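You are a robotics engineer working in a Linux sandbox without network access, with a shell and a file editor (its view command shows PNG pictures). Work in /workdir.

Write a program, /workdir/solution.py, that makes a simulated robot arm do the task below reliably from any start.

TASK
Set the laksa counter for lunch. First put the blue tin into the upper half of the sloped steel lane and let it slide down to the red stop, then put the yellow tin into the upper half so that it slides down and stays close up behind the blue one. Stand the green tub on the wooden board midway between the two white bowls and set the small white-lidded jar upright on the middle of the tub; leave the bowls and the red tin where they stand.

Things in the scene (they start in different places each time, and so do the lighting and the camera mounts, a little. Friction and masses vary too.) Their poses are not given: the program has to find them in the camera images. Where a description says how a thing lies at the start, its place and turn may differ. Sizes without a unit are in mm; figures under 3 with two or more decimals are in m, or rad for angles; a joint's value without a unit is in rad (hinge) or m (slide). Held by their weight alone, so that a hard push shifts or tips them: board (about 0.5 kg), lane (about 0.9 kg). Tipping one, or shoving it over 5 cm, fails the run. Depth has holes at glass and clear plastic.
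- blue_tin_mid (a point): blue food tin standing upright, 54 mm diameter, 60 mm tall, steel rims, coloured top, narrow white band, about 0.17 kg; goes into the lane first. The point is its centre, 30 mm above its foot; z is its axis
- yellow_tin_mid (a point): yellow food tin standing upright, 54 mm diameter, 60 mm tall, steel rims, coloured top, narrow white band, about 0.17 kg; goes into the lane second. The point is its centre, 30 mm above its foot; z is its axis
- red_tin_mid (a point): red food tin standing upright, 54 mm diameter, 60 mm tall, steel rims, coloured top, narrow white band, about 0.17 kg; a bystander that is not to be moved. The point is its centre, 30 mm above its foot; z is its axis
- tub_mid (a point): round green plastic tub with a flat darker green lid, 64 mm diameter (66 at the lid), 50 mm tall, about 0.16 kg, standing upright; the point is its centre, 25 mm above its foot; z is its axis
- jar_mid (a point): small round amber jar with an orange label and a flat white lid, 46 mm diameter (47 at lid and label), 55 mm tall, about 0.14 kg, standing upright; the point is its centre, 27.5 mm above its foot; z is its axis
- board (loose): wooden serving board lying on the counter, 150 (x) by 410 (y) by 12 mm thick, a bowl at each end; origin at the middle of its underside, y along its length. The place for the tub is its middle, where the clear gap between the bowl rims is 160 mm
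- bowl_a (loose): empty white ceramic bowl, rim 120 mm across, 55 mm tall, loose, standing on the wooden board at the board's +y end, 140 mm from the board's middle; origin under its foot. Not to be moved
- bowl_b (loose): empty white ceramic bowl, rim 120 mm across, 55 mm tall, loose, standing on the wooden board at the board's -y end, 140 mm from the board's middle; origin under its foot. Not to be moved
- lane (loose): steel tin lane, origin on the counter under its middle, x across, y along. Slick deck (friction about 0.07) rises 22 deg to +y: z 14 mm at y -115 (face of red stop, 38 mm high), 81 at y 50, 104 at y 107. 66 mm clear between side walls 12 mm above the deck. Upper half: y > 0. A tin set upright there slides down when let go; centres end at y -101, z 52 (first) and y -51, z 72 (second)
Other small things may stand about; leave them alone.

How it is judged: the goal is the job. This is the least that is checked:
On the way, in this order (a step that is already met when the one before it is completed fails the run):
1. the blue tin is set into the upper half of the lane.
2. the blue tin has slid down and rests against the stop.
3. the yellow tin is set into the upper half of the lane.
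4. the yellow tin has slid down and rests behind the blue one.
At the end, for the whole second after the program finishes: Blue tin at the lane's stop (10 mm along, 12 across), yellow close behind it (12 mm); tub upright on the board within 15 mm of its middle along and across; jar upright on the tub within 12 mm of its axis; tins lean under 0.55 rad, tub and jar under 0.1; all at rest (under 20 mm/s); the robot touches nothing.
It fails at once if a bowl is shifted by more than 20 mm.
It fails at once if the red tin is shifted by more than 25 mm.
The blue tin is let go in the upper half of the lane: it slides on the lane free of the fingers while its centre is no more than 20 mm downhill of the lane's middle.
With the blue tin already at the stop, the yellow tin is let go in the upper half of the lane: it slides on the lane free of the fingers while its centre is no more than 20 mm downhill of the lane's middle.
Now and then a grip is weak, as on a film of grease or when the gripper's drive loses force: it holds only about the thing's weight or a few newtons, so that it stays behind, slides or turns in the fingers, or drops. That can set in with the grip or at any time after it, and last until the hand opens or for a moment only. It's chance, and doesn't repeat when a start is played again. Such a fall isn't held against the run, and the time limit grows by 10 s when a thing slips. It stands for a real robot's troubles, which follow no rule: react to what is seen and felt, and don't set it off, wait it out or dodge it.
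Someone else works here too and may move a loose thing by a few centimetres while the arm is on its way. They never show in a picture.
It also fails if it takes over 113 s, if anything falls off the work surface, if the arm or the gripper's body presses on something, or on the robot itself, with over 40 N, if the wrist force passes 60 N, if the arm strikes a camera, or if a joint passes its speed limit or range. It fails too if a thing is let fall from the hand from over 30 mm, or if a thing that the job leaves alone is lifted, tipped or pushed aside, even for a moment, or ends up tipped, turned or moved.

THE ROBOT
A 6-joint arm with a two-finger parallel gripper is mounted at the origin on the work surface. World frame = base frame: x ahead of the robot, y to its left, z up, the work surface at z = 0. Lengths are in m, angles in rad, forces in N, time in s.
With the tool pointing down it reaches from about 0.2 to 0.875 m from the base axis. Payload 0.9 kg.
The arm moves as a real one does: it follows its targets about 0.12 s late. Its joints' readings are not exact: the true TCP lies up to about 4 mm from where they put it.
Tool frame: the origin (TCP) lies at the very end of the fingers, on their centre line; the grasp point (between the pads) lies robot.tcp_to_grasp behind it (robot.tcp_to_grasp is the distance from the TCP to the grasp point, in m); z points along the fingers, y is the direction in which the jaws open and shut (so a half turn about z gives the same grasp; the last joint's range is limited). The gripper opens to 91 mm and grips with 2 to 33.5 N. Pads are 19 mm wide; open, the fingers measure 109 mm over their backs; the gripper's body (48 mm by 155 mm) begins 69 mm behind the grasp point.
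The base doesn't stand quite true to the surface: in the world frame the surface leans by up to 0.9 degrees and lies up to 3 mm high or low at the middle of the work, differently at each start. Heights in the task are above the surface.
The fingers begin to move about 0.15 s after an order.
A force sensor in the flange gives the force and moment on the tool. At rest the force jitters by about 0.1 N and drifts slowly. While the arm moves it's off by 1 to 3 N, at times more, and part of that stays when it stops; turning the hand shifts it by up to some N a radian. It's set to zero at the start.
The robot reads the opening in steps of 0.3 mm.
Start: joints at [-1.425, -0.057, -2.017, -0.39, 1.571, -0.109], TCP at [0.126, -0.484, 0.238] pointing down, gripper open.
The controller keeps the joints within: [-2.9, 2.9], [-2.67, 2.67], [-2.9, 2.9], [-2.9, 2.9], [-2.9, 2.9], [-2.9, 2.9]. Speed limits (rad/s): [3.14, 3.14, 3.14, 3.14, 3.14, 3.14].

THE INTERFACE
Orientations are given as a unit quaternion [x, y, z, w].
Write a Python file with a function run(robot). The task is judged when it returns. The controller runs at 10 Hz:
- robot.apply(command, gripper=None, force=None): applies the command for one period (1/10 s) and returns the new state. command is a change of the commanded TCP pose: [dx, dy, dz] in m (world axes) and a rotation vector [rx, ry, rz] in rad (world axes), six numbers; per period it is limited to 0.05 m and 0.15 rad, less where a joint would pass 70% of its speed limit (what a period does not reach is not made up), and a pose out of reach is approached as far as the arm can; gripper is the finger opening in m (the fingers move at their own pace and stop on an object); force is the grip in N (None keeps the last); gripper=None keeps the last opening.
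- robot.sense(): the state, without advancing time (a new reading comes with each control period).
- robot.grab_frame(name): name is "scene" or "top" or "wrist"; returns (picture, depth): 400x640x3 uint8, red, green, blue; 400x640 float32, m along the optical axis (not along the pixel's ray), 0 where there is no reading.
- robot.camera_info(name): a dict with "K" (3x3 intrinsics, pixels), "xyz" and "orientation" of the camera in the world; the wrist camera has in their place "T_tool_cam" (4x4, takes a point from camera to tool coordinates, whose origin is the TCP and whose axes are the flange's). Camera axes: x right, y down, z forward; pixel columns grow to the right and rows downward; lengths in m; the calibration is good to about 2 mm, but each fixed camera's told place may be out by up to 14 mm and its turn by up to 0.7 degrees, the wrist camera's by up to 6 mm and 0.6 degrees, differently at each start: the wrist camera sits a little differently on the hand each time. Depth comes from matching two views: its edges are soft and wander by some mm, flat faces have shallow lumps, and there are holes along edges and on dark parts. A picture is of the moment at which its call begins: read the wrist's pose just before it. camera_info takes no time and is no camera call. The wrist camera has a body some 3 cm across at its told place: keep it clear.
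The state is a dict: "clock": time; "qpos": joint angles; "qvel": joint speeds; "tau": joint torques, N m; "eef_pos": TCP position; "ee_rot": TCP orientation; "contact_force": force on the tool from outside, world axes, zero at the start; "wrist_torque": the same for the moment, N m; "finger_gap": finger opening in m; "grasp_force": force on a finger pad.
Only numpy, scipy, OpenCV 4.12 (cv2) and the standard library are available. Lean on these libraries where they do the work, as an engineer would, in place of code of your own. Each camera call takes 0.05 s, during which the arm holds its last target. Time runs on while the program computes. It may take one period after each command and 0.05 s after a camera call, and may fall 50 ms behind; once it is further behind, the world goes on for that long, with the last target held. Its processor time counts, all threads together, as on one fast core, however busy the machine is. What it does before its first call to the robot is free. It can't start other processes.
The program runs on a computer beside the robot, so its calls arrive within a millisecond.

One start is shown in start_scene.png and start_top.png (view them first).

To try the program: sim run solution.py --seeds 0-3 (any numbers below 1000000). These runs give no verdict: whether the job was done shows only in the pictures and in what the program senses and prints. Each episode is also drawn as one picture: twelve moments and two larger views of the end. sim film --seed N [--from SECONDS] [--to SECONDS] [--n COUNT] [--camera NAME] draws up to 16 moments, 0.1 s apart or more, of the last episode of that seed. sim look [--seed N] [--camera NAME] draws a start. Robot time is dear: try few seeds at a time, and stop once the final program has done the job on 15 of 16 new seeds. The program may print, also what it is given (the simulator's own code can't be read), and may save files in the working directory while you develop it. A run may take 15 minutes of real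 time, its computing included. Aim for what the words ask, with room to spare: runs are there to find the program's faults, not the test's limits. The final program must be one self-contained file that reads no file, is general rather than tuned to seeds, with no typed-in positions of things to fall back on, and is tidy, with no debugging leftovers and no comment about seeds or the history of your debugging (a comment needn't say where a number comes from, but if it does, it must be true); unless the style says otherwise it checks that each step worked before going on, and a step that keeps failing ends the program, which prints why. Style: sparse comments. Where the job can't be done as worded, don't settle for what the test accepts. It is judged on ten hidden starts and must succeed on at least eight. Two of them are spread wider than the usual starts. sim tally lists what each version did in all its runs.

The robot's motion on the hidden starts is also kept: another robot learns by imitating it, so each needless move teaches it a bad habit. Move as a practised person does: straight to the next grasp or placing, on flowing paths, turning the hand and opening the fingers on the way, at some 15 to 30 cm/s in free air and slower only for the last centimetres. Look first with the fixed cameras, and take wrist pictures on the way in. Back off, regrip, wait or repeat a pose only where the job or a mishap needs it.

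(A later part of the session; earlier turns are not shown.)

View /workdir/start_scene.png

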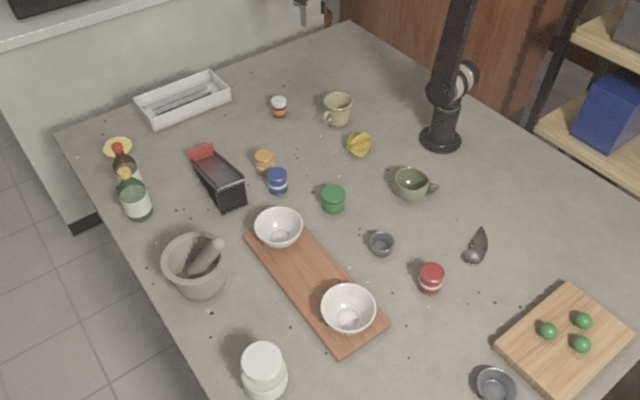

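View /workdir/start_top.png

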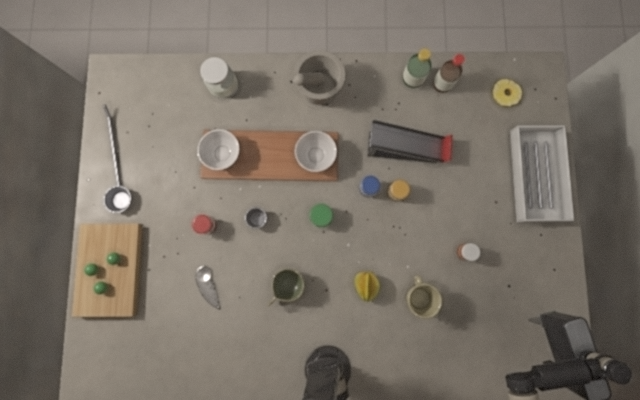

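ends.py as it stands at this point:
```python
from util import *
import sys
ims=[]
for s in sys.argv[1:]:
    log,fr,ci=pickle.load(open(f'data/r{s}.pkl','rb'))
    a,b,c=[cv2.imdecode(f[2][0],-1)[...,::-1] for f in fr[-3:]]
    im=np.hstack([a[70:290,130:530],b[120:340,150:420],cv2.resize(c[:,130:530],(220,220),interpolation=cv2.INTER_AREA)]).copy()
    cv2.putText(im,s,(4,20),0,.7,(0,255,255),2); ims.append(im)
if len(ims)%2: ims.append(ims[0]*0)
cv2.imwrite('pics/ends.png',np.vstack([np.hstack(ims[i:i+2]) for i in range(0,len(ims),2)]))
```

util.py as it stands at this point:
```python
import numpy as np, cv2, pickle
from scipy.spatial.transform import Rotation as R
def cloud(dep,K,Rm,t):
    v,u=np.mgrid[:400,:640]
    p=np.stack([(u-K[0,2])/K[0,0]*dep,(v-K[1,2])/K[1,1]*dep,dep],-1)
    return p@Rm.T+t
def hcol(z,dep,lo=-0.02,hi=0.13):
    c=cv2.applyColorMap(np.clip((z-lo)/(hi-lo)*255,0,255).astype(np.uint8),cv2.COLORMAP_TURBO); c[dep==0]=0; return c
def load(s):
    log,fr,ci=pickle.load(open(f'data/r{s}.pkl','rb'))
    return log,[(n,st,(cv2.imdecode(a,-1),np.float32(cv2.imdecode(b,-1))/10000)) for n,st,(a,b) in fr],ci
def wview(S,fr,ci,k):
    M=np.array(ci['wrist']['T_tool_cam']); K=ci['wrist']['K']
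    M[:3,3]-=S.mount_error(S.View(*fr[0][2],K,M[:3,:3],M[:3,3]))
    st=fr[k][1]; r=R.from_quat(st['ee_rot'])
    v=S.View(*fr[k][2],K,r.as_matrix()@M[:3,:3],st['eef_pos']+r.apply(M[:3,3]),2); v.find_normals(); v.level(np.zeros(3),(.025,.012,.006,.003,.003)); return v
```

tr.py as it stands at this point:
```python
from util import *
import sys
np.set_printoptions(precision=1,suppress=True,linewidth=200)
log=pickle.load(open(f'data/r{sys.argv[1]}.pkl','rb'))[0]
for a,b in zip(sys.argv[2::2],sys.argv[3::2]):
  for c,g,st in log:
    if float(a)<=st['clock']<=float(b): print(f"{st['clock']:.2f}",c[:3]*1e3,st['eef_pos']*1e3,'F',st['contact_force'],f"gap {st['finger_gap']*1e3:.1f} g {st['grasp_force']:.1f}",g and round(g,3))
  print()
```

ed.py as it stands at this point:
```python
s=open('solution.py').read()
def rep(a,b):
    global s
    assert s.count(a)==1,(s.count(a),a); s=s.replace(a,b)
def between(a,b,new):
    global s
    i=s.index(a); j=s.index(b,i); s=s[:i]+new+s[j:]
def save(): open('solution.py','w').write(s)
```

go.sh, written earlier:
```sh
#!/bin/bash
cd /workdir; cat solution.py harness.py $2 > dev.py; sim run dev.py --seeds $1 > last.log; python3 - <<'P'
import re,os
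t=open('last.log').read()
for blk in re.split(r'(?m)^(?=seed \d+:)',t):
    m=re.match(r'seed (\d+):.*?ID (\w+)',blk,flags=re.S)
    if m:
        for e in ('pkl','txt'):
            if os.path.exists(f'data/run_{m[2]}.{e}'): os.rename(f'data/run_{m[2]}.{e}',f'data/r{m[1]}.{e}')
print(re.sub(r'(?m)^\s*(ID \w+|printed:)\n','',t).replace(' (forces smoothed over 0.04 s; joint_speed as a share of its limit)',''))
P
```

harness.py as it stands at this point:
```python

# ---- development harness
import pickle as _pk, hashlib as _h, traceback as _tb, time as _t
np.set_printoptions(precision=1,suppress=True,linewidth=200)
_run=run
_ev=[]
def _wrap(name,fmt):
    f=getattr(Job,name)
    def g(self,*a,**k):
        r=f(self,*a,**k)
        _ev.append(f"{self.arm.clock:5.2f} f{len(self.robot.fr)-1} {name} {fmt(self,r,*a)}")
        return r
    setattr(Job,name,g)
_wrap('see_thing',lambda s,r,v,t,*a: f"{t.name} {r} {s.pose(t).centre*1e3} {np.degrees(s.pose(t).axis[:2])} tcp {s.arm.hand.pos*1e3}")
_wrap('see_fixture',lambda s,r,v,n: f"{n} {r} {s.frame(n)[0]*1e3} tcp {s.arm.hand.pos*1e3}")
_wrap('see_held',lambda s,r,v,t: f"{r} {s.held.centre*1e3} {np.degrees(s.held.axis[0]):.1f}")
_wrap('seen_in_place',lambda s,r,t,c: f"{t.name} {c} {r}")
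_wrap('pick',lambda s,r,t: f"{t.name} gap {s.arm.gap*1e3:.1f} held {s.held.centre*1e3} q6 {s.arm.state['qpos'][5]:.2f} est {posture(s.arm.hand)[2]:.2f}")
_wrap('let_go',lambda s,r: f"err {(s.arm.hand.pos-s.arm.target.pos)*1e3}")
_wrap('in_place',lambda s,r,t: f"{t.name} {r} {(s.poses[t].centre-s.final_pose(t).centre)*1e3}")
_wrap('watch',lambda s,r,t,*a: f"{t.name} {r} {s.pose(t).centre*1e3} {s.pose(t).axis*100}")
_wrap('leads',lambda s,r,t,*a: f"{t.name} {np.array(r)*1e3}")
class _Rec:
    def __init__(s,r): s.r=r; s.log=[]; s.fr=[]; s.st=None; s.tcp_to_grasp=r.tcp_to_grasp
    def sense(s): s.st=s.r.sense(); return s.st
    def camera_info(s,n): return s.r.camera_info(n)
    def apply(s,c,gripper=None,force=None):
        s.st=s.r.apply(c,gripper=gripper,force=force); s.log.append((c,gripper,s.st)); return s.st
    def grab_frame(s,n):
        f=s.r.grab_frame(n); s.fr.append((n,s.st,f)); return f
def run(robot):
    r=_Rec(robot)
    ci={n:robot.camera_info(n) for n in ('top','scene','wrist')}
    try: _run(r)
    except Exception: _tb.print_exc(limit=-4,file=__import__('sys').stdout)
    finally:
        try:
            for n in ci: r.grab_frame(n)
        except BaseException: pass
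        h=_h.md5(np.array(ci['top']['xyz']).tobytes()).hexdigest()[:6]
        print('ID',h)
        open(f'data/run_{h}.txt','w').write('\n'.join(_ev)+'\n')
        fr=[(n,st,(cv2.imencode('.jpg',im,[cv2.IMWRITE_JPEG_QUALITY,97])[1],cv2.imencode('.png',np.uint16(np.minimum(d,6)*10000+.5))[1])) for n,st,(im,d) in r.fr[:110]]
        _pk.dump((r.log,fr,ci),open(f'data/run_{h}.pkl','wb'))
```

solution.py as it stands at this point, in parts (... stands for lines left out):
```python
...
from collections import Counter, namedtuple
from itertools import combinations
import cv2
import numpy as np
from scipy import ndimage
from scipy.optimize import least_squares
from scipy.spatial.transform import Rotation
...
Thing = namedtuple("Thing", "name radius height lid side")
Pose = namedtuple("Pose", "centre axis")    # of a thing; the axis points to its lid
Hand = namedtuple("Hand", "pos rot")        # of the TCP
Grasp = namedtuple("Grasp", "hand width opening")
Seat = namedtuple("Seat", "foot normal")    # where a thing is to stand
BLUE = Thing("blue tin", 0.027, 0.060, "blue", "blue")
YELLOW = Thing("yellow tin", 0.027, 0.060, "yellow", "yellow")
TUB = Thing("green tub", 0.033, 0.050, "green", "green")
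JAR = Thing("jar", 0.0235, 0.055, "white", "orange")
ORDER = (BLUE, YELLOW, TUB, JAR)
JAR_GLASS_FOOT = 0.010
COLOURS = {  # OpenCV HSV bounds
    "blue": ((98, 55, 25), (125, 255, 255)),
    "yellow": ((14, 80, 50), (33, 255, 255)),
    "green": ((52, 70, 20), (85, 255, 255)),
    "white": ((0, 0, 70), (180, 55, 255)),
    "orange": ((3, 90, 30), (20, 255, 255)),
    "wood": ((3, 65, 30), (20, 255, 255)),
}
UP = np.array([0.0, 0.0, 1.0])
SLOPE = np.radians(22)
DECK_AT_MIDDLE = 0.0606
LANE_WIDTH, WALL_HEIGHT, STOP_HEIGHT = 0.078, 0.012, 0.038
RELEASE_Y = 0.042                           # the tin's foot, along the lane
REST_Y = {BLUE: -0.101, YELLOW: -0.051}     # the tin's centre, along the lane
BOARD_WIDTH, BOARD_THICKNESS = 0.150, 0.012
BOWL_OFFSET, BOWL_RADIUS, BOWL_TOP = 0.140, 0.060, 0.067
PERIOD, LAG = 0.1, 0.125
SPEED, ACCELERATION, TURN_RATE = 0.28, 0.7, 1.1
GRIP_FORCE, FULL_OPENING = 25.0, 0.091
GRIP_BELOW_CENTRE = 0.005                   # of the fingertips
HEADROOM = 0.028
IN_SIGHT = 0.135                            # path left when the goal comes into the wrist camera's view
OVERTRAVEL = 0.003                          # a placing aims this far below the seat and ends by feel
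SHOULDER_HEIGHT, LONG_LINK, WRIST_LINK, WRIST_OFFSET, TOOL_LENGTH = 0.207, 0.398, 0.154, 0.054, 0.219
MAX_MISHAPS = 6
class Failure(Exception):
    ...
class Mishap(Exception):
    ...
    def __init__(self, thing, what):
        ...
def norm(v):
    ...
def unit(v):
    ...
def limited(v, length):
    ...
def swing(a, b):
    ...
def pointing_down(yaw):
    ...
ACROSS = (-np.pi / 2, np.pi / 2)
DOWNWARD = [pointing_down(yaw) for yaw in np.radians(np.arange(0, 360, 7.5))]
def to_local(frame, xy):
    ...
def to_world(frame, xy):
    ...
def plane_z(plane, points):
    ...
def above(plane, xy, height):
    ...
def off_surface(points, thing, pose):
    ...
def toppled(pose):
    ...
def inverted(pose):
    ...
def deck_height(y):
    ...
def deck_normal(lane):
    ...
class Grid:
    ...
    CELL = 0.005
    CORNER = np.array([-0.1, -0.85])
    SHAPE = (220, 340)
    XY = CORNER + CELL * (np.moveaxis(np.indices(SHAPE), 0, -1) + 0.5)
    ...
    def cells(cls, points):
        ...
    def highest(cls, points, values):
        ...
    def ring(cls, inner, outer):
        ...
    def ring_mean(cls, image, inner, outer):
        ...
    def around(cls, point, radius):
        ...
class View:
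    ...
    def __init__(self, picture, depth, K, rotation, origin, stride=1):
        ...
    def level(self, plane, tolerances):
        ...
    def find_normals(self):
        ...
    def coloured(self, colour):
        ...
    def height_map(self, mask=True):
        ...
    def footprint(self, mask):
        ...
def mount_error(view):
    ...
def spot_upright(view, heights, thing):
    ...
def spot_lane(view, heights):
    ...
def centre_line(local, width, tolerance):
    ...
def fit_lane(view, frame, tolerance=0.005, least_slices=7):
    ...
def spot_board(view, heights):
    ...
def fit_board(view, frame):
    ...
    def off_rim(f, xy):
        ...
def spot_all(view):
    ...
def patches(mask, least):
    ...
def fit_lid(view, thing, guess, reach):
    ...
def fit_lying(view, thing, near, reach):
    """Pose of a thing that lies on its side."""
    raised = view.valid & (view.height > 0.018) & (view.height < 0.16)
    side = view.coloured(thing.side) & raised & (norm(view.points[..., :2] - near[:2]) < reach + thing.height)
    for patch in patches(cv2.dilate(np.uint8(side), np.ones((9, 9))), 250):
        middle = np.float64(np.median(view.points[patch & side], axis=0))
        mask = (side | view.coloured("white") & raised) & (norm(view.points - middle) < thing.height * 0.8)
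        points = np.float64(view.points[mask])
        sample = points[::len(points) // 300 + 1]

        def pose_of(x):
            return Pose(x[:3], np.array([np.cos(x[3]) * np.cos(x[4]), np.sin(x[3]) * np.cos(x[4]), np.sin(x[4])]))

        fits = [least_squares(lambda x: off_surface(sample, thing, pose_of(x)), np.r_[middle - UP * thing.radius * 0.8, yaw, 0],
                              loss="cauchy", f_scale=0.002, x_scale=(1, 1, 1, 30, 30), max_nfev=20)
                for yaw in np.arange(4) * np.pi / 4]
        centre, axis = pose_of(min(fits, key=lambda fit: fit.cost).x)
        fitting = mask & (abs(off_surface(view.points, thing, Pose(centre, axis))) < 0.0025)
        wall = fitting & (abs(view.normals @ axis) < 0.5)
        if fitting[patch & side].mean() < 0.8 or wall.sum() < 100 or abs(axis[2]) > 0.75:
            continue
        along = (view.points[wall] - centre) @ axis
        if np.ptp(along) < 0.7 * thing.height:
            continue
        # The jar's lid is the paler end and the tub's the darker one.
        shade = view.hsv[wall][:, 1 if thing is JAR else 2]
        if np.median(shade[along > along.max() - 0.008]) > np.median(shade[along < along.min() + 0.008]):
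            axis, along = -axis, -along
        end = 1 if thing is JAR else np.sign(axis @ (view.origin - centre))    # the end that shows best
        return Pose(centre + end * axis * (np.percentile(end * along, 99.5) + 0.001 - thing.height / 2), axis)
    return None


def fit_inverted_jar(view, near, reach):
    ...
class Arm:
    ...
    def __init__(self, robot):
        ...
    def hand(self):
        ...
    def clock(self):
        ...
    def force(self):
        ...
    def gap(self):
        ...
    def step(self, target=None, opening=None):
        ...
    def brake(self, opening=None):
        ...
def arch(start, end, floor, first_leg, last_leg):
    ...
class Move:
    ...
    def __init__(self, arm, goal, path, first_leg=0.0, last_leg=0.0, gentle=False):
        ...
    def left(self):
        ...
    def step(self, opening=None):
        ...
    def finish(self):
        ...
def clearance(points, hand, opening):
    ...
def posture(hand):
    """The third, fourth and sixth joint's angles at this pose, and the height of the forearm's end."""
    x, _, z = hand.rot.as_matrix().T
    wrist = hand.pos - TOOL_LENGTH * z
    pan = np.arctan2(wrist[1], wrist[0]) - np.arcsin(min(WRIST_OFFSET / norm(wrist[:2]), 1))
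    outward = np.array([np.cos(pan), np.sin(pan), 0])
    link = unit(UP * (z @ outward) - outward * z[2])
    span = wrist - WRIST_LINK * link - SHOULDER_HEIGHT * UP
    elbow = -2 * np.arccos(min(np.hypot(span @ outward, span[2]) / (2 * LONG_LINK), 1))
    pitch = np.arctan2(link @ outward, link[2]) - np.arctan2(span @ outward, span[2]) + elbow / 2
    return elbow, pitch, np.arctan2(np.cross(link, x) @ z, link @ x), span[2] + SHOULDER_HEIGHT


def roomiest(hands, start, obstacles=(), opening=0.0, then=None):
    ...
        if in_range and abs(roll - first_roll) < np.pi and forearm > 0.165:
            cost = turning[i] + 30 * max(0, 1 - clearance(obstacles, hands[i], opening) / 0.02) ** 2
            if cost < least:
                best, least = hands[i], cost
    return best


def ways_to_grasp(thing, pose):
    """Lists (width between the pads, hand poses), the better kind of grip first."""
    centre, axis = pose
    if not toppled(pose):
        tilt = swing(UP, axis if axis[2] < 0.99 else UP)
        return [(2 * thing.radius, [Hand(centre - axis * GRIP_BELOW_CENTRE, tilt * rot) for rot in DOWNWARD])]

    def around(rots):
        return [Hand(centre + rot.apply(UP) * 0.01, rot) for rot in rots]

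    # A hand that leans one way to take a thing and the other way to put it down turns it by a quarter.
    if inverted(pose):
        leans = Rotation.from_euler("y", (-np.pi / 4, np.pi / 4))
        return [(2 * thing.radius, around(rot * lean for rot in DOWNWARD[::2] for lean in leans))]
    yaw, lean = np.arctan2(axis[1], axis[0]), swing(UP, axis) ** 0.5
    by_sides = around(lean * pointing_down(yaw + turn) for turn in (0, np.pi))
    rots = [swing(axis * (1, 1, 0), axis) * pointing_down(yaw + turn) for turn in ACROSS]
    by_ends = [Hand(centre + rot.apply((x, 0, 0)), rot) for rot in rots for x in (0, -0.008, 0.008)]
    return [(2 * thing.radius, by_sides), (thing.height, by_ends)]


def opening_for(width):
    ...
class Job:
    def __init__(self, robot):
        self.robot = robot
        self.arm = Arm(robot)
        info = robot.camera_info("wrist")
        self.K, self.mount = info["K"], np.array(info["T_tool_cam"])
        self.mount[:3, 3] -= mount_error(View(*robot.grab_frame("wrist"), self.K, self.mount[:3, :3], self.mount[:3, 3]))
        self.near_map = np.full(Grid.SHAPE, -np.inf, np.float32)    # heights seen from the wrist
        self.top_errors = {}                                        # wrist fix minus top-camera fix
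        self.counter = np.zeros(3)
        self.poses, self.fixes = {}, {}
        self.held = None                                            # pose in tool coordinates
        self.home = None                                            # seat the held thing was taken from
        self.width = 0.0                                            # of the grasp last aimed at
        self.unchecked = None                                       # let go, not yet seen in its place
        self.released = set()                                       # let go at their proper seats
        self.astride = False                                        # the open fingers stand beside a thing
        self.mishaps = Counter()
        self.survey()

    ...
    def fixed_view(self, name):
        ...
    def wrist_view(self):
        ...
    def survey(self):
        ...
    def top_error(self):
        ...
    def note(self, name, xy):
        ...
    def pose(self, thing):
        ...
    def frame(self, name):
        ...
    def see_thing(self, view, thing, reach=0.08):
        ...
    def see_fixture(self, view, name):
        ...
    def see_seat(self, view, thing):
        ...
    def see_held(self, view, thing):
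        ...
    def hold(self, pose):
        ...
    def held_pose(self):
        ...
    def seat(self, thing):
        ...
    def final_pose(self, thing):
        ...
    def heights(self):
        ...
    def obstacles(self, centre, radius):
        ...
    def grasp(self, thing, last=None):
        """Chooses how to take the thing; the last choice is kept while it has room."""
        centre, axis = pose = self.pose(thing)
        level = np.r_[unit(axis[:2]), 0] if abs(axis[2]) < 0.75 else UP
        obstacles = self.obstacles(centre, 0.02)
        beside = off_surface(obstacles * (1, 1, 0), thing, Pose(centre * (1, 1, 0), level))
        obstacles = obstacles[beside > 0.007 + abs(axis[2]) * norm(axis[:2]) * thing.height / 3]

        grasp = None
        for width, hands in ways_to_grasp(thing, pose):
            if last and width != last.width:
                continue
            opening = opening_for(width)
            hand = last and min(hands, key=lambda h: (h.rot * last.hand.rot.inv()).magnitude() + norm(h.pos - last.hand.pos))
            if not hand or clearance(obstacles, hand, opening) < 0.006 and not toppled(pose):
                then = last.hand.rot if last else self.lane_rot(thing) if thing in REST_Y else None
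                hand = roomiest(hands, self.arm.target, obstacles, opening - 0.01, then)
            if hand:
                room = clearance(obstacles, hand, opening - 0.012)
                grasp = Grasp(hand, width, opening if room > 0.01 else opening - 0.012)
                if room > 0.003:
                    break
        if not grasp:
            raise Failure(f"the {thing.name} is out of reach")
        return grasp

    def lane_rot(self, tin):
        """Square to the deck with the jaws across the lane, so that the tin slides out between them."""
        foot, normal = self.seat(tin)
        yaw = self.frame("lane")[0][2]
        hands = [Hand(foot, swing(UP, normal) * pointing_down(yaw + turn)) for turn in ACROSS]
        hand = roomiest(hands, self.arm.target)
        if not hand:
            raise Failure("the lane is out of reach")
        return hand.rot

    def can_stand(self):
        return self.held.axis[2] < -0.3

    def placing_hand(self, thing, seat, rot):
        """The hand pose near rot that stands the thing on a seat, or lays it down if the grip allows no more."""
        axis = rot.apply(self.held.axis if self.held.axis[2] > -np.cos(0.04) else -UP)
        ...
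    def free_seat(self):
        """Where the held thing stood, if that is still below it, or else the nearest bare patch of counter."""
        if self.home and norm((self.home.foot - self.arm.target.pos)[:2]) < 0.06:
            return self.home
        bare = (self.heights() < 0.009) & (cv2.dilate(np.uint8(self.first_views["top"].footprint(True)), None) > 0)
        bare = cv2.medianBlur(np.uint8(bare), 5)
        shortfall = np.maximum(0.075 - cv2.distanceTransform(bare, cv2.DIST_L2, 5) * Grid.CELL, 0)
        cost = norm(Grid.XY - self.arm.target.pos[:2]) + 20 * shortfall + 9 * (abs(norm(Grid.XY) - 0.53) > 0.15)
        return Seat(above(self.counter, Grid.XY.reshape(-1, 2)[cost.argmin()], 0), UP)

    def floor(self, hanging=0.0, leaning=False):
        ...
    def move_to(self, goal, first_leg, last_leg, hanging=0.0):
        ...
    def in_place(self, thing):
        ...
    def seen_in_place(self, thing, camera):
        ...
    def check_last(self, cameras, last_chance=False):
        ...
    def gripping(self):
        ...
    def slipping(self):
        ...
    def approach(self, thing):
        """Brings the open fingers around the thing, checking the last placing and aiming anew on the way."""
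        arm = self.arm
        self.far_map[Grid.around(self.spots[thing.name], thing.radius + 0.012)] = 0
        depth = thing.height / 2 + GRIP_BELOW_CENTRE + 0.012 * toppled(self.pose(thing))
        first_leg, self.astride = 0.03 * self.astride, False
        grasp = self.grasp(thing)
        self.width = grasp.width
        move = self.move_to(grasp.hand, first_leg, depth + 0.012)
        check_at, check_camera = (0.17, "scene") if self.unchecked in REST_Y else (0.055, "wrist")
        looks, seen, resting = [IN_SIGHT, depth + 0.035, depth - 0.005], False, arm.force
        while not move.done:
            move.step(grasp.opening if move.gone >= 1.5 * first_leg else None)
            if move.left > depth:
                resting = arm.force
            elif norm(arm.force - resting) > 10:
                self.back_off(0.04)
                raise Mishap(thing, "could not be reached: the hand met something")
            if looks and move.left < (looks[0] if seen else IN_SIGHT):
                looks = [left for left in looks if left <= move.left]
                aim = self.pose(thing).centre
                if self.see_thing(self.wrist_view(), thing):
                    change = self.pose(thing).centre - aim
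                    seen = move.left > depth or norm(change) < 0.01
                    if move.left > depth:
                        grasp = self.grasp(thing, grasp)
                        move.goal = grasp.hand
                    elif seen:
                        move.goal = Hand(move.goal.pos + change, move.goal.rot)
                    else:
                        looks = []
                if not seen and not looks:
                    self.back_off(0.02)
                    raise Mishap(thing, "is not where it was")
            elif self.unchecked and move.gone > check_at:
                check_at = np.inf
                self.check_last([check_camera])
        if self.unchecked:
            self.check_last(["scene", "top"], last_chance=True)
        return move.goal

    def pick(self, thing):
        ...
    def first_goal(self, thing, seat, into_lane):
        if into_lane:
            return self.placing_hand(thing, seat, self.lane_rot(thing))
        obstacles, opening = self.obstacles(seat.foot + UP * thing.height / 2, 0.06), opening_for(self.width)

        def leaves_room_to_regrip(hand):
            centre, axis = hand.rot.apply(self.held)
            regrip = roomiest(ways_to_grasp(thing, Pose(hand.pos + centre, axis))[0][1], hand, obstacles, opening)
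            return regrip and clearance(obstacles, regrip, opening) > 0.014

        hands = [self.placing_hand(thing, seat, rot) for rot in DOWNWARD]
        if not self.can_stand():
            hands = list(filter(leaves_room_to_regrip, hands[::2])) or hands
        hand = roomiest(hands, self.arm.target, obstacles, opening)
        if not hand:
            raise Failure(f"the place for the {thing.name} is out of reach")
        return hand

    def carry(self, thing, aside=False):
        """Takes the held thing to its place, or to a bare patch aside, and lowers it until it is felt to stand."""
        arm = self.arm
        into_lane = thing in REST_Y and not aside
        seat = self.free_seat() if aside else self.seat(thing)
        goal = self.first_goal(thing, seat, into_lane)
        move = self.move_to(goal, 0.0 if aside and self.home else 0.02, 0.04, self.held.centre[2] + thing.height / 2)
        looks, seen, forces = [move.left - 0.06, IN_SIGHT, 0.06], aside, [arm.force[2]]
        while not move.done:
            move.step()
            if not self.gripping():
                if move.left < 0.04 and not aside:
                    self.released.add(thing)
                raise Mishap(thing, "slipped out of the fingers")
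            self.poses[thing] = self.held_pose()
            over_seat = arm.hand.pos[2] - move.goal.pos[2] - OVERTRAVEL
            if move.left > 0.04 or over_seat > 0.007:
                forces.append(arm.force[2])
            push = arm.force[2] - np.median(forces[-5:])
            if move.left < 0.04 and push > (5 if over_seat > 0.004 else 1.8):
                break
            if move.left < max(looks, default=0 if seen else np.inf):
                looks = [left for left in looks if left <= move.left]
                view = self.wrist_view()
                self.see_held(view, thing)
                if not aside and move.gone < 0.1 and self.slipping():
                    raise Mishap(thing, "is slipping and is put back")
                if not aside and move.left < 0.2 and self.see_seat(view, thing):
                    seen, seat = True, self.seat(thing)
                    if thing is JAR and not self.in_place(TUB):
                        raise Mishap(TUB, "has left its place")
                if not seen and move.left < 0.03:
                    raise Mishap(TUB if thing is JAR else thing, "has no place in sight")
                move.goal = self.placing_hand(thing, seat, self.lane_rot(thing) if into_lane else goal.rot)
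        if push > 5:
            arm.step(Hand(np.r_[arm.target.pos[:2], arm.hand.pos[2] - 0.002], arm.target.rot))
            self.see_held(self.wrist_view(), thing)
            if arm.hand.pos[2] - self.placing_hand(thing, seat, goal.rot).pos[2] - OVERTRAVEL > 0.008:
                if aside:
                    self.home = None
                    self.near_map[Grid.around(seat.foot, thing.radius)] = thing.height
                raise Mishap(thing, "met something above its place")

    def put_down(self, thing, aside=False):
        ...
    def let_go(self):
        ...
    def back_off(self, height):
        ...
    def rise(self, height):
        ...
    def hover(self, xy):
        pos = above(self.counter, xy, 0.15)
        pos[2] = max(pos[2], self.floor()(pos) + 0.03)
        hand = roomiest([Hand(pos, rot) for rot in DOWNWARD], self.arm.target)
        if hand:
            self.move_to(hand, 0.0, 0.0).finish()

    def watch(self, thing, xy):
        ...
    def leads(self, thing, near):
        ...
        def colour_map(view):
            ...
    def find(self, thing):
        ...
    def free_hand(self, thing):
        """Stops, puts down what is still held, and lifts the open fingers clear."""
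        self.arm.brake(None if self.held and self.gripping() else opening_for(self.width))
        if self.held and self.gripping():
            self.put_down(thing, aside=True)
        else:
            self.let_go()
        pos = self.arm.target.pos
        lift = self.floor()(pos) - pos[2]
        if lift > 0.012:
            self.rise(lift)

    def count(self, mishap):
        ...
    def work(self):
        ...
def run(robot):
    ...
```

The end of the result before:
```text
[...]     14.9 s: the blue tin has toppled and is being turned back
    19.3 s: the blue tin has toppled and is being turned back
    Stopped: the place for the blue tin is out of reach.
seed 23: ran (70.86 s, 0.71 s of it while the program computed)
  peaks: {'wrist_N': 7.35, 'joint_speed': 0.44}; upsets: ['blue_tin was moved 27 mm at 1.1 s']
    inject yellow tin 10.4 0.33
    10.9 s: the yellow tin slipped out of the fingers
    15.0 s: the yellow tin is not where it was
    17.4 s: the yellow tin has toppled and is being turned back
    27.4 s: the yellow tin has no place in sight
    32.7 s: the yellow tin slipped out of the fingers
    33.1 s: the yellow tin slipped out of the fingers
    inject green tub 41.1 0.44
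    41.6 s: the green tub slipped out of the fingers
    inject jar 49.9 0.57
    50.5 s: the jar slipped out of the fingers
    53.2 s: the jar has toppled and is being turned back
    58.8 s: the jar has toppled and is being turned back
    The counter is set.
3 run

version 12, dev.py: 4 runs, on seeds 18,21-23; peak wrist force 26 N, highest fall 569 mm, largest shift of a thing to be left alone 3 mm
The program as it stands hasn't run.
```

```bash
cd /workdir; awk '$1>7' data/r18.txt | cut -c1-130; echo; awk '$1>17' data/r22.txt | cut -c1-130; echo; awk '$1>37 && $1<50' data/r21.txt | cut -c1-130; echo; awk '$1>20 && $1<35' data/r23.txt | cut -c1-130; python3 ends.py 18 21 22 23; python3 - <<'E'
from util import *
np.set_printoptions(precision=2,suppress=True,linewidth=220)
log=pickle.load(open('data/r21.pkl','rb'))[0]
for c,g,st in log[::5]:
    if 38<st['clock']<48: print(round(st['clock'],1),st['qpos'],st['eef_pos'])
E
```

View /workdir/pics/ends.png

```text
 [649.5 186.7]]
 7.55 f12 watch blue tin True [626.  176.5  57.9] [100.    2.    1.9]
 7.55 f12 in_place blue tin False [-6.3 -3.5 -3.2]
 7.70 f13 see_thing blue tin True [626.  176.7  58. ] [57.3  0.9] tcp [615.9 170.7 180.2]
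 7.95 f14 see_thing blue tin True [626.  176.7  58. ] [57.3  1. ] tcp [621.1 172.  161.9]
 8.20 f15 see_thing blue tin True [626.  176.6  58.2] [57.3  1.6] tcp [625.1 171.7 117. ]
 9.05 f15 pick blue tin gap 59.7 held [-8.9  0.   1. ] q6 1.73 est 1.73

 [609.7 321.9]]
17.44 f26 let_go err [0.1 1.  1. ]
17.54 f27 see_thing blue tin True [562.9 207.3  28.6] [-1.8 57.3] tcp [549.8 208.   27.1]
17.89 f28 see_thing blue tin True [563.1 207.3  28.8] [-1.4 57.3] tcp [550.3 205.6  62.6]
18.24 f29 see_thing blue tin True [563.2 207.3  29. ] [-1.2 57.3] tcp [555.  208.7  84.7]
19.29 f29 pick blue tin gap 59.7 held [8.1 0.  0.4] q6 0.24 est 0.24

37.15 f48 see_held None [ 0.2 -0.  -4.7] -0.4
37.15 f48 see_thing green tub False [660.4 167.4  39.6] [0.8 0.3] tcp [650.3 151.4 145.3]
37.30 f49 see_held None [-2.8  0.  33.5] 0.1
37.30 f49 see_thing green tub True [660.2 167.3  40. ] [0.7 0.4] tcp [657.9 165.9 133.8]
37.30 f49 in_place green tub True [ 0.5 -0.6  0. ]
38.25 f49 let_go err [ 0.2 -0.7  0.6]
38.55 f52 watch jar False [660.5 169.1  93.5] [  0.   -0.2 100. ]
38.55 f54 leads jar [[932.4 217. ]
39.80 f55 watch jar False [660.5 169.1  93.5] [  0.   -0.2 100. ]
40.05 f56 watch jar False [660.5 169.1  93.5] [  0.   -0.2 100. ]
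41.35 f58 watch jar True [669.3 273.1  68.3] [-77.4   0.2  63.3]
41.35 f58 in_place jar False [  8.9 105.6 -24.2]
42.10 f59 see_thing jar False [669.3 273.1  68.3] [-44.4   0.1] tcp [666.1 215.2 153.6]
42.25 f60 see_thing jar False [669.3 273.1  68.3] [-44.4   0.1] tcp [666.8 220.6 153.2]
42.40 f61 see_thing jar False [669.3 273.1  68.3] [-44.4   0.1] tcp [667.5 224.7 152.9]
42.55 f62 see_thing jar False [669.3 273.1  68.3] [-44.4   0.1] tcp [668.  229.1 152.6]
42.70 f63 see_thing jar False [669.3 273.1  68.3] [-44.4   0.1] tcp [668.5 233.3 152.1]
42.85 f64 see_thing jar False [669.3 273.1  68.3] [-44.4   0.1] tcp [669.2 237.1 151.5]
43.00 f65 see_thing jar False [669.3 273.1  68.3] [-44.4   0.1] tcp [669.8 241.5 150.7]
43.15 f66 see_thing jar False [669.3 273.1  68.3] [-44.4   0.1] tcp [670.3 246.3 149.6]
43.30 f67 see_thing jar False [669.3 273.1  68.3] [-44.4   0.1] tcp [670.8 251.7 148. ]
43.45 f68 see_thing jar False [669.3 273.1  68.3] [-44.4   0.1] tcp [671.6 257.4 145.4]
43.60 f69 see_thing jar False [669.3 273.1  68.3] [-44.4   0.1] tcp [673.1 263.5 140.3]
43.75 f70 see_thing jar False [669.3 273.1  68.3] [-44.4   0.1] tcp [673.5 271.7 127.4]
43.90 f71 see_thing jar False [669.3 273.1  68.3] [-44.4   0.1] tcp [673.7 274.6 107.4]
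44.75 f71 let_go err [-0.1  0.4 -0.9]
44.75 f72 watch jar False [669.3 273.1  68.3] [-77.4   0.2  63.3]
44.75 f74 leads jar [[617.7 230.6]
46.00 f75 watch jar False [669.3 273.1  68.3] [-77.4   0.2  63.3]
46.95 f76 watch jar False [669.3 273.1  68.3] [-77.4   0.2  63.3]
48.00 f77 watch jar False [669.3 273.1  68.3] [-77.4   0.2  63.3]
48.00 f79 leads jar [[704.5 151.9]]
49.25 f80 watch jar False [669.3 273.1  68.3] [-77.4   0.2  63.3]

20.96 f28 see_held None [  0.1  -0.  -10.3] -40.7
21.81 f29 see_held None [  0.1  -0.  -10.3] -40.7
22.16 f29 let_go err [-0.4 -0.7 -0.4]
22.26 f30 see_thing yellow tin False [428.6 168.4  35.1] [-0.3  0.1] tcp [424.9 159.6  27.8]
22.41 f31 see_thing yellow tin False [428.6 168.4  35.1] [-0.3  0.1] tcp [424.1 159.1  34.7]
22.56 f32 see_thing yellow tin True [428.4 169.3  35.4] [0.3 1.9] tcp [425.2 159.5  49.5]
23.31 f33 see_thing yellow tin True [428.7 167.6  35.9] [-0.7  0.7] tcp [426.9 162.6  95.3]
23.76 f34 see_thing yellow tin True [428.6 166.4  36. ] [-0.5  0.7] tcp [430.  165.8  71.8]
24.81 f34 pick yellow tin gap 53.5 held [ 0.4  0.  -5. ] q6 -1.19 est -1.19
25.21 f35 see_held None [ 1.2  0.  -5. ] 0.9
26.76 f36 see_held None [ 1.1 -0.  -4.9] 0.8
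26.76 f36 see_fixture lane False [ 543.5 -292.1  -82.4] tcp [ 519.6 -163.8  182.8]
27.11 f37 see_held None [ 1.3 -0.  -4.9] 0.8
27.11 f37 see_fixture lane False [ 543.5 -292.1  -82.4] tcp [ 540.6 -239.9  173.7]
27.26 f38 see_held None [ 1.3 -0.  -4.9] 0.8
27.26 f38 see_fixture lane False [ 543.5 -292.1  -82.4] tcp [ 544.1 -255.5  158.7]
27.41 f39 see_held None [ 0.9 -0.  -4.9] 0.9
27.41 f39 see_fixture lane False [ 543.5 -292.1  -82.4] tcp [ 546.7 -260.1  146.8]
28.06 f40 see_held None [ 1.3  0.  -4.9] 0.8
28.51 f41 see_held None [ 1.3  0.  -4.9] 0.8
28.86 f42 see_held None [ 1.3 -0.  -4.9] 0.9
30.01 f42 let_go err [0.  0.  1.1]
30.96 f44 watch yellow tin True [ 427.5 -223.9   39.1] [ -0.6   1.4 100. ]
30.96 f44 in_place yellow tin False [-111.7  119.   -43. ]
31.11 f45 see_thing yellow tin True [ 427.7 -224.4   39.1] [-0.5  0.7] tcp [ 427.1 -223.7  101.7]
31.36 f46 see_thing yellow tin True [ 427.9 -223.8   39.1] [-0.4  0.8] tcp [ 429.4 -225.    83.7]
32.31 f46 pick yellow tin gap 53.5 held [ 0.1  0.  -4.7] q6 -1.38 est -1.38
33.31 f46 let_go err [ 0.2 -0.7  1.4]
33.46 f48 watch yellow tin True [ 425.1 -222.2   39.1] [ -0.8   1.5 100. ]
33.46 f48 in_place yellow tin False [-114.2  120.7  -43. ]
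33.61 f49 see_thing yellow tin True [ 424.9 -222.2   39.1] [-0.4  0.7] tcp [ 428.3 -224.8  122.6]
33.76 f50 see_thing yellow tin True [ 425.1 -222.3   39.1] [-0.3  0.7] tcp [ 427.3 -224.5  115.2]
34.01 f51 see_thing yellow tin True [ 425.5 -222.    39.1] [-0.4  0.9] tcp [ 425.6 -223.4   84.4]
34.96 f51 pick yellow tin gap 53.5 held [-0.3 -0.  -4.7] q6 -1.38 est -1.38
38.2 [ 0.16  0.49 -1.64 -0.56  1.57  1.74] [0.66 0.16 0.13]
39.0 [ 0.16  0.52 -1.57 -0.52  1.57  1.73] [0.68 0.17 0.14]
39.5 [ 0.16  0.71 -1.18 -0.32  1.58  1.73] [0.77 0.18 0.17]
40.0 [ 0.16  0.75 -1.16 -0.33  1.57  1.73] [0.78 0.18 0.15]
40.6 [ 0.16  0.57 -1.39 -0.4   1.57  1.73] [0.72 0.17 0.17]
41.1 [ 0.17  0.46 -1.6  -0.5   1.57  1.74] [0.66 0.17 0.16]
41.7 [ 0.2   0.48 -1.6  -0.52  1.56  1.71] [0.66 0.19 0.15]
42.2 [ 0.28  0.49 -1.65 -0.7   1.45  1.27] [0.67 0.22 0.15]
43.0 [ 0.32  0.5  -1.74 -0.95  1.4   0.76] [0.67 0.24 0.15]
43.8 [ 0.35  0.58 -1.78 -1.21  1.42  0.33] [0.67 0.27 0.13]
44.4 [ 0.36  0.6  -1.78 -1.23  1.42  0.33] [0.67 0.27 0.12]
45.0 [ 0.36  0.58 -1.78 -1.21  1.42  0.33] [0.67 0.28 0.13]
45.5 [ 0.3   0.44 -1.68 -0.65  1.54  0.3 ] [0.64 0.25 0.16]
46.0 [ 0.27  0.42 -1.68 -0.53  1.57  0.28] [0.62 0.23 0.16]
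46.5 [ 0.21  0.4  -1.66 -0.49  1.56  0.21] [0.63 0.19 0.17]
47.1 [ 0.2   0.42 -1.68 -0.53  1.57  0.2 ] [0.64 0.18 0.15]
47.6 [ 0.3   0.51 -1.49 -0.43  1.58  0.29] [0.66 0.26 0.17]
```

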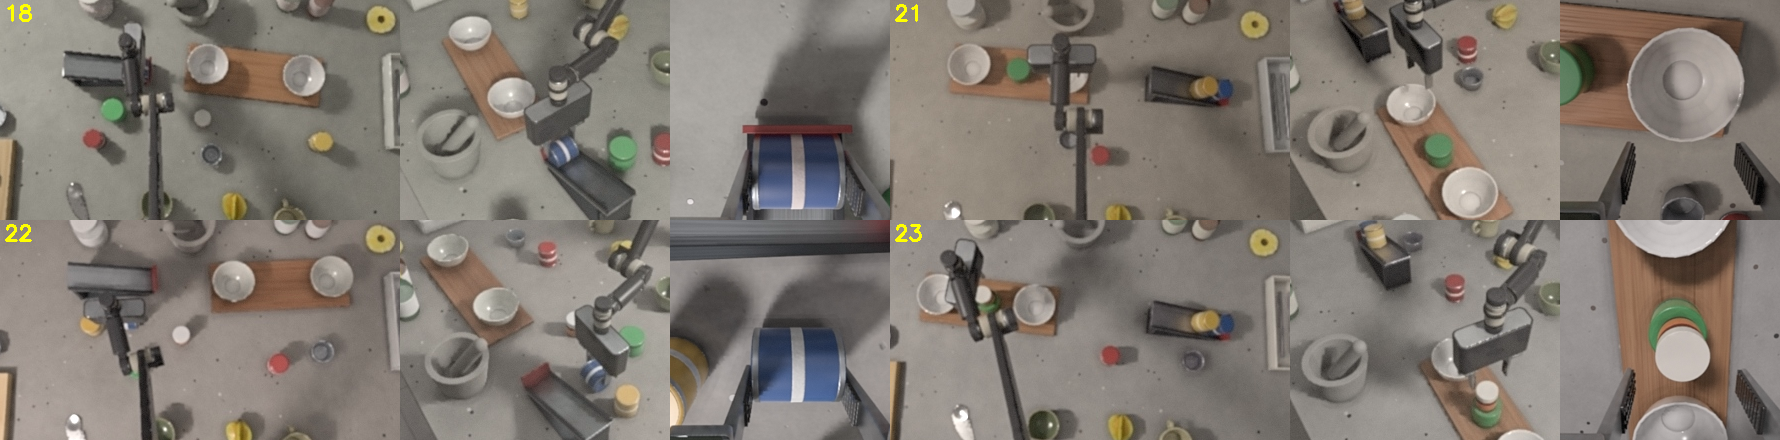

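```bash
cd /workdir; python3 tr.py 23 32.2 32.8; python3 - <<'E'
from ed import *
rep('''    """The third, fourth and sixth joint's angles at this pose, and the height of the forearm's end."""''','''    """Whether the arm can take this pose with its forearm well above the counter, and the hand's unwrapped yaw."""''')
between("    return elbow, pitch, np","def ways_to_grasp",'''    roll = np.arctan2(np.cross(link, x) @ z, link @ x)
    in_range = -2.88 < elbow < -0.2 and -2.3 < pitch < 1.5 and abs(roll) < 2.7
    return in_range and span[2] + SHOULDER_HEIGHT > 0.165, pan - roll


def roomiest(hands, neighbours, obstacles=(), opening=0.0):
    """Of the reachable hand poses, the one with room around it and the least turn from the poses before and after."""
    rots = Rotation.concatenate([hand.rot for hand in hands])
    turning = sum((rots * other.rot.inv()).magnitude() ** 2 for other in neighbours)
    yaws = np.array([posture(other)[1] for other in neighbours])
    best, least = None, np.inf
    for i in np.argsort(turning, kind="stable"):
        if turning[i] >= least:
            break
        reachable, yaw = posture(hands[i])
        if reachable and abs(yaw - yaws).max() < 2.9:
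            cost = turning[i] + 30 * max(0, 1 - clearance(obstacles, hands[i], opening) / 0.02) ** 2
            if cost < least:
                best, least = hands[i], cost
    return best


''')
rep('''                then = last.hand.rot if last else self.lane_rot(thing) if thing in REST_Y else None
                hand = roomiest(hands, self.arm.target, obstacles, opening - 0.01, then)
''','''                hand = roomiest(hands, neighbours, obstacles, opening - 0.01)
''')
rep('''
        grasp = None
''','''        neighbours = [self.arm.target] + ([last.hand] if last else [])
        if thing in REST_Y and not toppled(pose):
            neighbours.append(self.lane_hand(thing))

        grasp = None
''')
between("    def lane_rot(","    def can_stand",'''    def lane_hand(self, tin):
        """Square to the deck with the jaws across it, so that the tin slides out; camera downhill if possible."""
        foot, normal = self.seat(tin)
        for turn in ACROSS:
            hand = Hand(foot, swing(UP, normal) * pointing_down(self.spots["lane"][2] + turn))
            if posture(hand)[0]:
                return Hand(foot, swing(UP, normal) * pointing_down(self.frame("lane")[0][2] + turn))
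        raise Failure("the lane is out of reach")

''')
import ed; ed.s=ed.s.replace("self.lane_rot(thing)","self.lane_hand(thing).rot")
between("        for turn in ACROSS:\n            hand = Hand(foot","    def can_stand",'''        for turn in self.lane_turns:
            hand = Hand(foot, swing(UP, normal) * pointing_down(self.frame("lane")[0][2] + turn))
            if posture(hand)[0] or len(self.lane_turns) == 1:
                self.lane_turns = [turn]
                return hand
        raise Failure("the lane is out of reach")

''')
rep("        self.mishaps = Counter()\n","        self.lane_turns = ACROSS                                    # narrowed to one at the first use\n        self.mishaps = Counter()\n")
rep("for rot in DOWNWARD], self.arm.target)","for rot in DOWNWARD], [self.arm.target])")
rep("[0][1], hand, obstacles, opening)","[0][1], [hand], obstacles, opening)")
rep('''        if not self.can_stand():
            hands = list(filter(leaves_room_to_regrip, hands[::2])) or hands
        hand = roomiest(hands, self.arm.target, obstacles, opening)
        if not hand:
            raise Failure(f"the place for the {thing.name} is out of reach")
        return hand
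''','''        preferred = [] if self.can_stand() else list(filter(leaves_room_to_regrip, hands[::2]))
        for choice in filter(None, (preferred, hands)):
            hand = roomiest(choice, [self.arm.target], obstacles, opening)
            if hand:
                return hand
        raise Failure(f"the place for the {thing.name} is out of reach")
''')
rep("        shortfall = np.maximum(0.075 - cv2","        room = 0.075 if self.held.axis[2] < -0.9 else 0.12\n        shortfall = np.maximum(room - cv2")
rep('''        looks, seen, forces = [move.left - 0.06, IN_SIGHT, 0.06], aside, [arm.force[2]]
''','''        looks, forces = [move.left - 0.06, IN_SIGHT, 0.06], [arm.force[2]]
        seen = aside or thing is TUB or into_lane and "lane" in self.fixes
''')
rep('''        self.arm.brake(None if self.held and self.gripping() else opening_for(self.width))
        if self.held and self.gripping():
''','''        holding = self.held and self.gripping()
        self.arm.brake(None if holding else opening_for(self.width))
        if holding and self.gripping():
''')
rep('''        if fitting[patch & side].mean() < 0.8 or wall.sum() < 100 or abs(axis[2]) > 0.75:
''','''        ridge = wall & side & (view.normals[..., 2] > 0.6)
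        if fitting[patch & side].mean() < 0.8 or ridge.sum() < 60 or abs(axis[2]) > 0.75:
''')
rep('''            if move.left > depth:
                resting = arm.force
            elif norm(arm.force - resting) > 10:
                self.back_off(0.04)
                raise Mishap(thing, "could not be reached: the hand met something")
''','''            if norm(arm.force - resting) > 9:
                self.back_off(0.04)
                raise Mishap(thing, "could not be reached: the hand met something")
            resting += 0.25 * (arm.force - resting)
''')
save()
E
for s in $(seq 3 14); do echo -n "$(grep -c 'board True' data/r$s.txt) "; done; echo; sed -i 's/ est {posture(s.arm.hand)\[2\]:.2f}//' harness.py; ./go.sh 18 x_drop.py | grep -v drawn; ./go.sh 22-25 x_drop.py | grep -v drawn;  sim tally | tail -2
```

```text
32.21 [ 0. -0. -0.] [ 427.7 -223.8   34.5] F [-10.    2.8   0.2] gap 61.7 g 0.0 0.034
32.31 [ 0. -0. -0.] [ 427.7 -223.8   34.4] F [-10.2   2.7   0.7] gap 53.5 g 25.0 0.034
32.41 [0. 0. 7.] [ 427.2 -223.5   34.5] F [-10.2   2.4  -2.8] gap 53.5 g 25.0 None
32.51 [ 0.1 -0.1 14. ] [ 425.8 -222.6   39.2] F [-11.2   3.3  -2.6] gap 53.8 g 18.0 None
32.61 [ 0.3 -0.2 21. ] [ 425.8 -222.5   51.8] F [-10.6   2.9  -2.4] gap 53.5 g 17.7 None
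32.71 [ 0.3 -0.2 28. ] [ 427.  -222.    71.6] F [-10.1   4.7   0.3] gap 43.9 g 0.0 None

2 1 2 2 2 2 2 1 2 2 2 1 
seed 18: ran (67.08 s, 0.73 s of it while the program computed)
  peaks: {'wrist_N': 10.1, 'joint_speed': 0.46}; upsets: ['blue_tin was moved 35 mm at 1.4 s']
    inject blue tin 5.1 0.74
    5.5 s: the blue tin slipped out of the fingers
    9.0 s: the blue tin has toppled and is being turned back
    14.8 s: the blue tin has toppled and is being turned back
    inject yellow tin 28.7 0.21
    29.2 s: the yellow tin slipped out of the fingers
    33.4 s: the yellow tin has toppled and is being turned back
    40.0 s: the yellow tin has toppled and is being turned back
    inject green tub 53.4 0.35
    53.9 s: the green tub slipped out of the fingers
    The counter is set.
1 run

seed 22: ran (67.58 s, 0.68 s of it while the program computed)
  peaks: {'wrist_N': 25.7, 'joint_speed': 0.39}
    inject blue tin 5.1 0.35
    5.6 s: the blue tin slipped out of the fingers
    10.7 s: the blue tin could not be reached: the hand met something
    14.0 s: the blue tin has toppled and is being turned back
    20.4 s: the blue tin has toppled and is being turned back
    inject yellow tin 34.1 0.52
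    34.6 s: the yellow tin slipped out of the fingers
    39.2 s: the yellow tin has toppled and is being turned back
    inject green tub 52.2 0.54
    52.7 s: the green tub slipped out of the fingers
    The counter is set.
seed 23: ran (59.42 s, 0.62 s of it while the program computed)
  peaks: {'wrist_N': 5.33, 'joint_speed': 0.37}; upsets: ['blue_tin was moved 27 mm at 1.1 s']
    inject yellow tin 10.3 0.33
    10.8 s: the yellow tin slipped out of the fingers
    14.3 s: the yellow tin has toppled and is being turned back
    inject green tub 27.8 0.44
    28.3 s: the green tub slipped out of the fingers
    inject jar 38.2 0.57
    38.7 s: the jar slipped out of the fingers
    41.5 s: the jar has toppled and is being turned back
    48.1 s: the jar has toppled and is being turned back
    The counter is set.
seed 24: ran (33.62 s, 0.37 s of it while the program computed)
  peaks: {'wrist_N': 2.97, 'joint_speed': 0.25}; upsets: ['blue_tin was moved 35 mm at 1.9 s']
    inject blue tin 4.6 0.31
    5.1 s: the blue tin slipped out of the fingers
    The counter is set.
seed 25: ran (47.71 s, 0.51 s of it while the program computed)
  peaks: {'wrist_N': 3.71, 'joint_speed': 0.42}
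    inject green tub 16.9 0.53
    17.4 s: the green tub slipped out of the fingers
    21.6 s: the green tub has toppled and is being turned back
    27.2 s: the green tub has toppled and is being turned back
    inject jar 39.4 0.07
    39.6 s: the jar is slipping and is put back
    The counter is set.
4 run

version 13, dev.py: 5 runs, on seeds 18,22-25; peak wrist force 26 N, highest fall 91 mm, largest shift of a thing to be left alone 4 mm
The program as it stands hasn't run.
```

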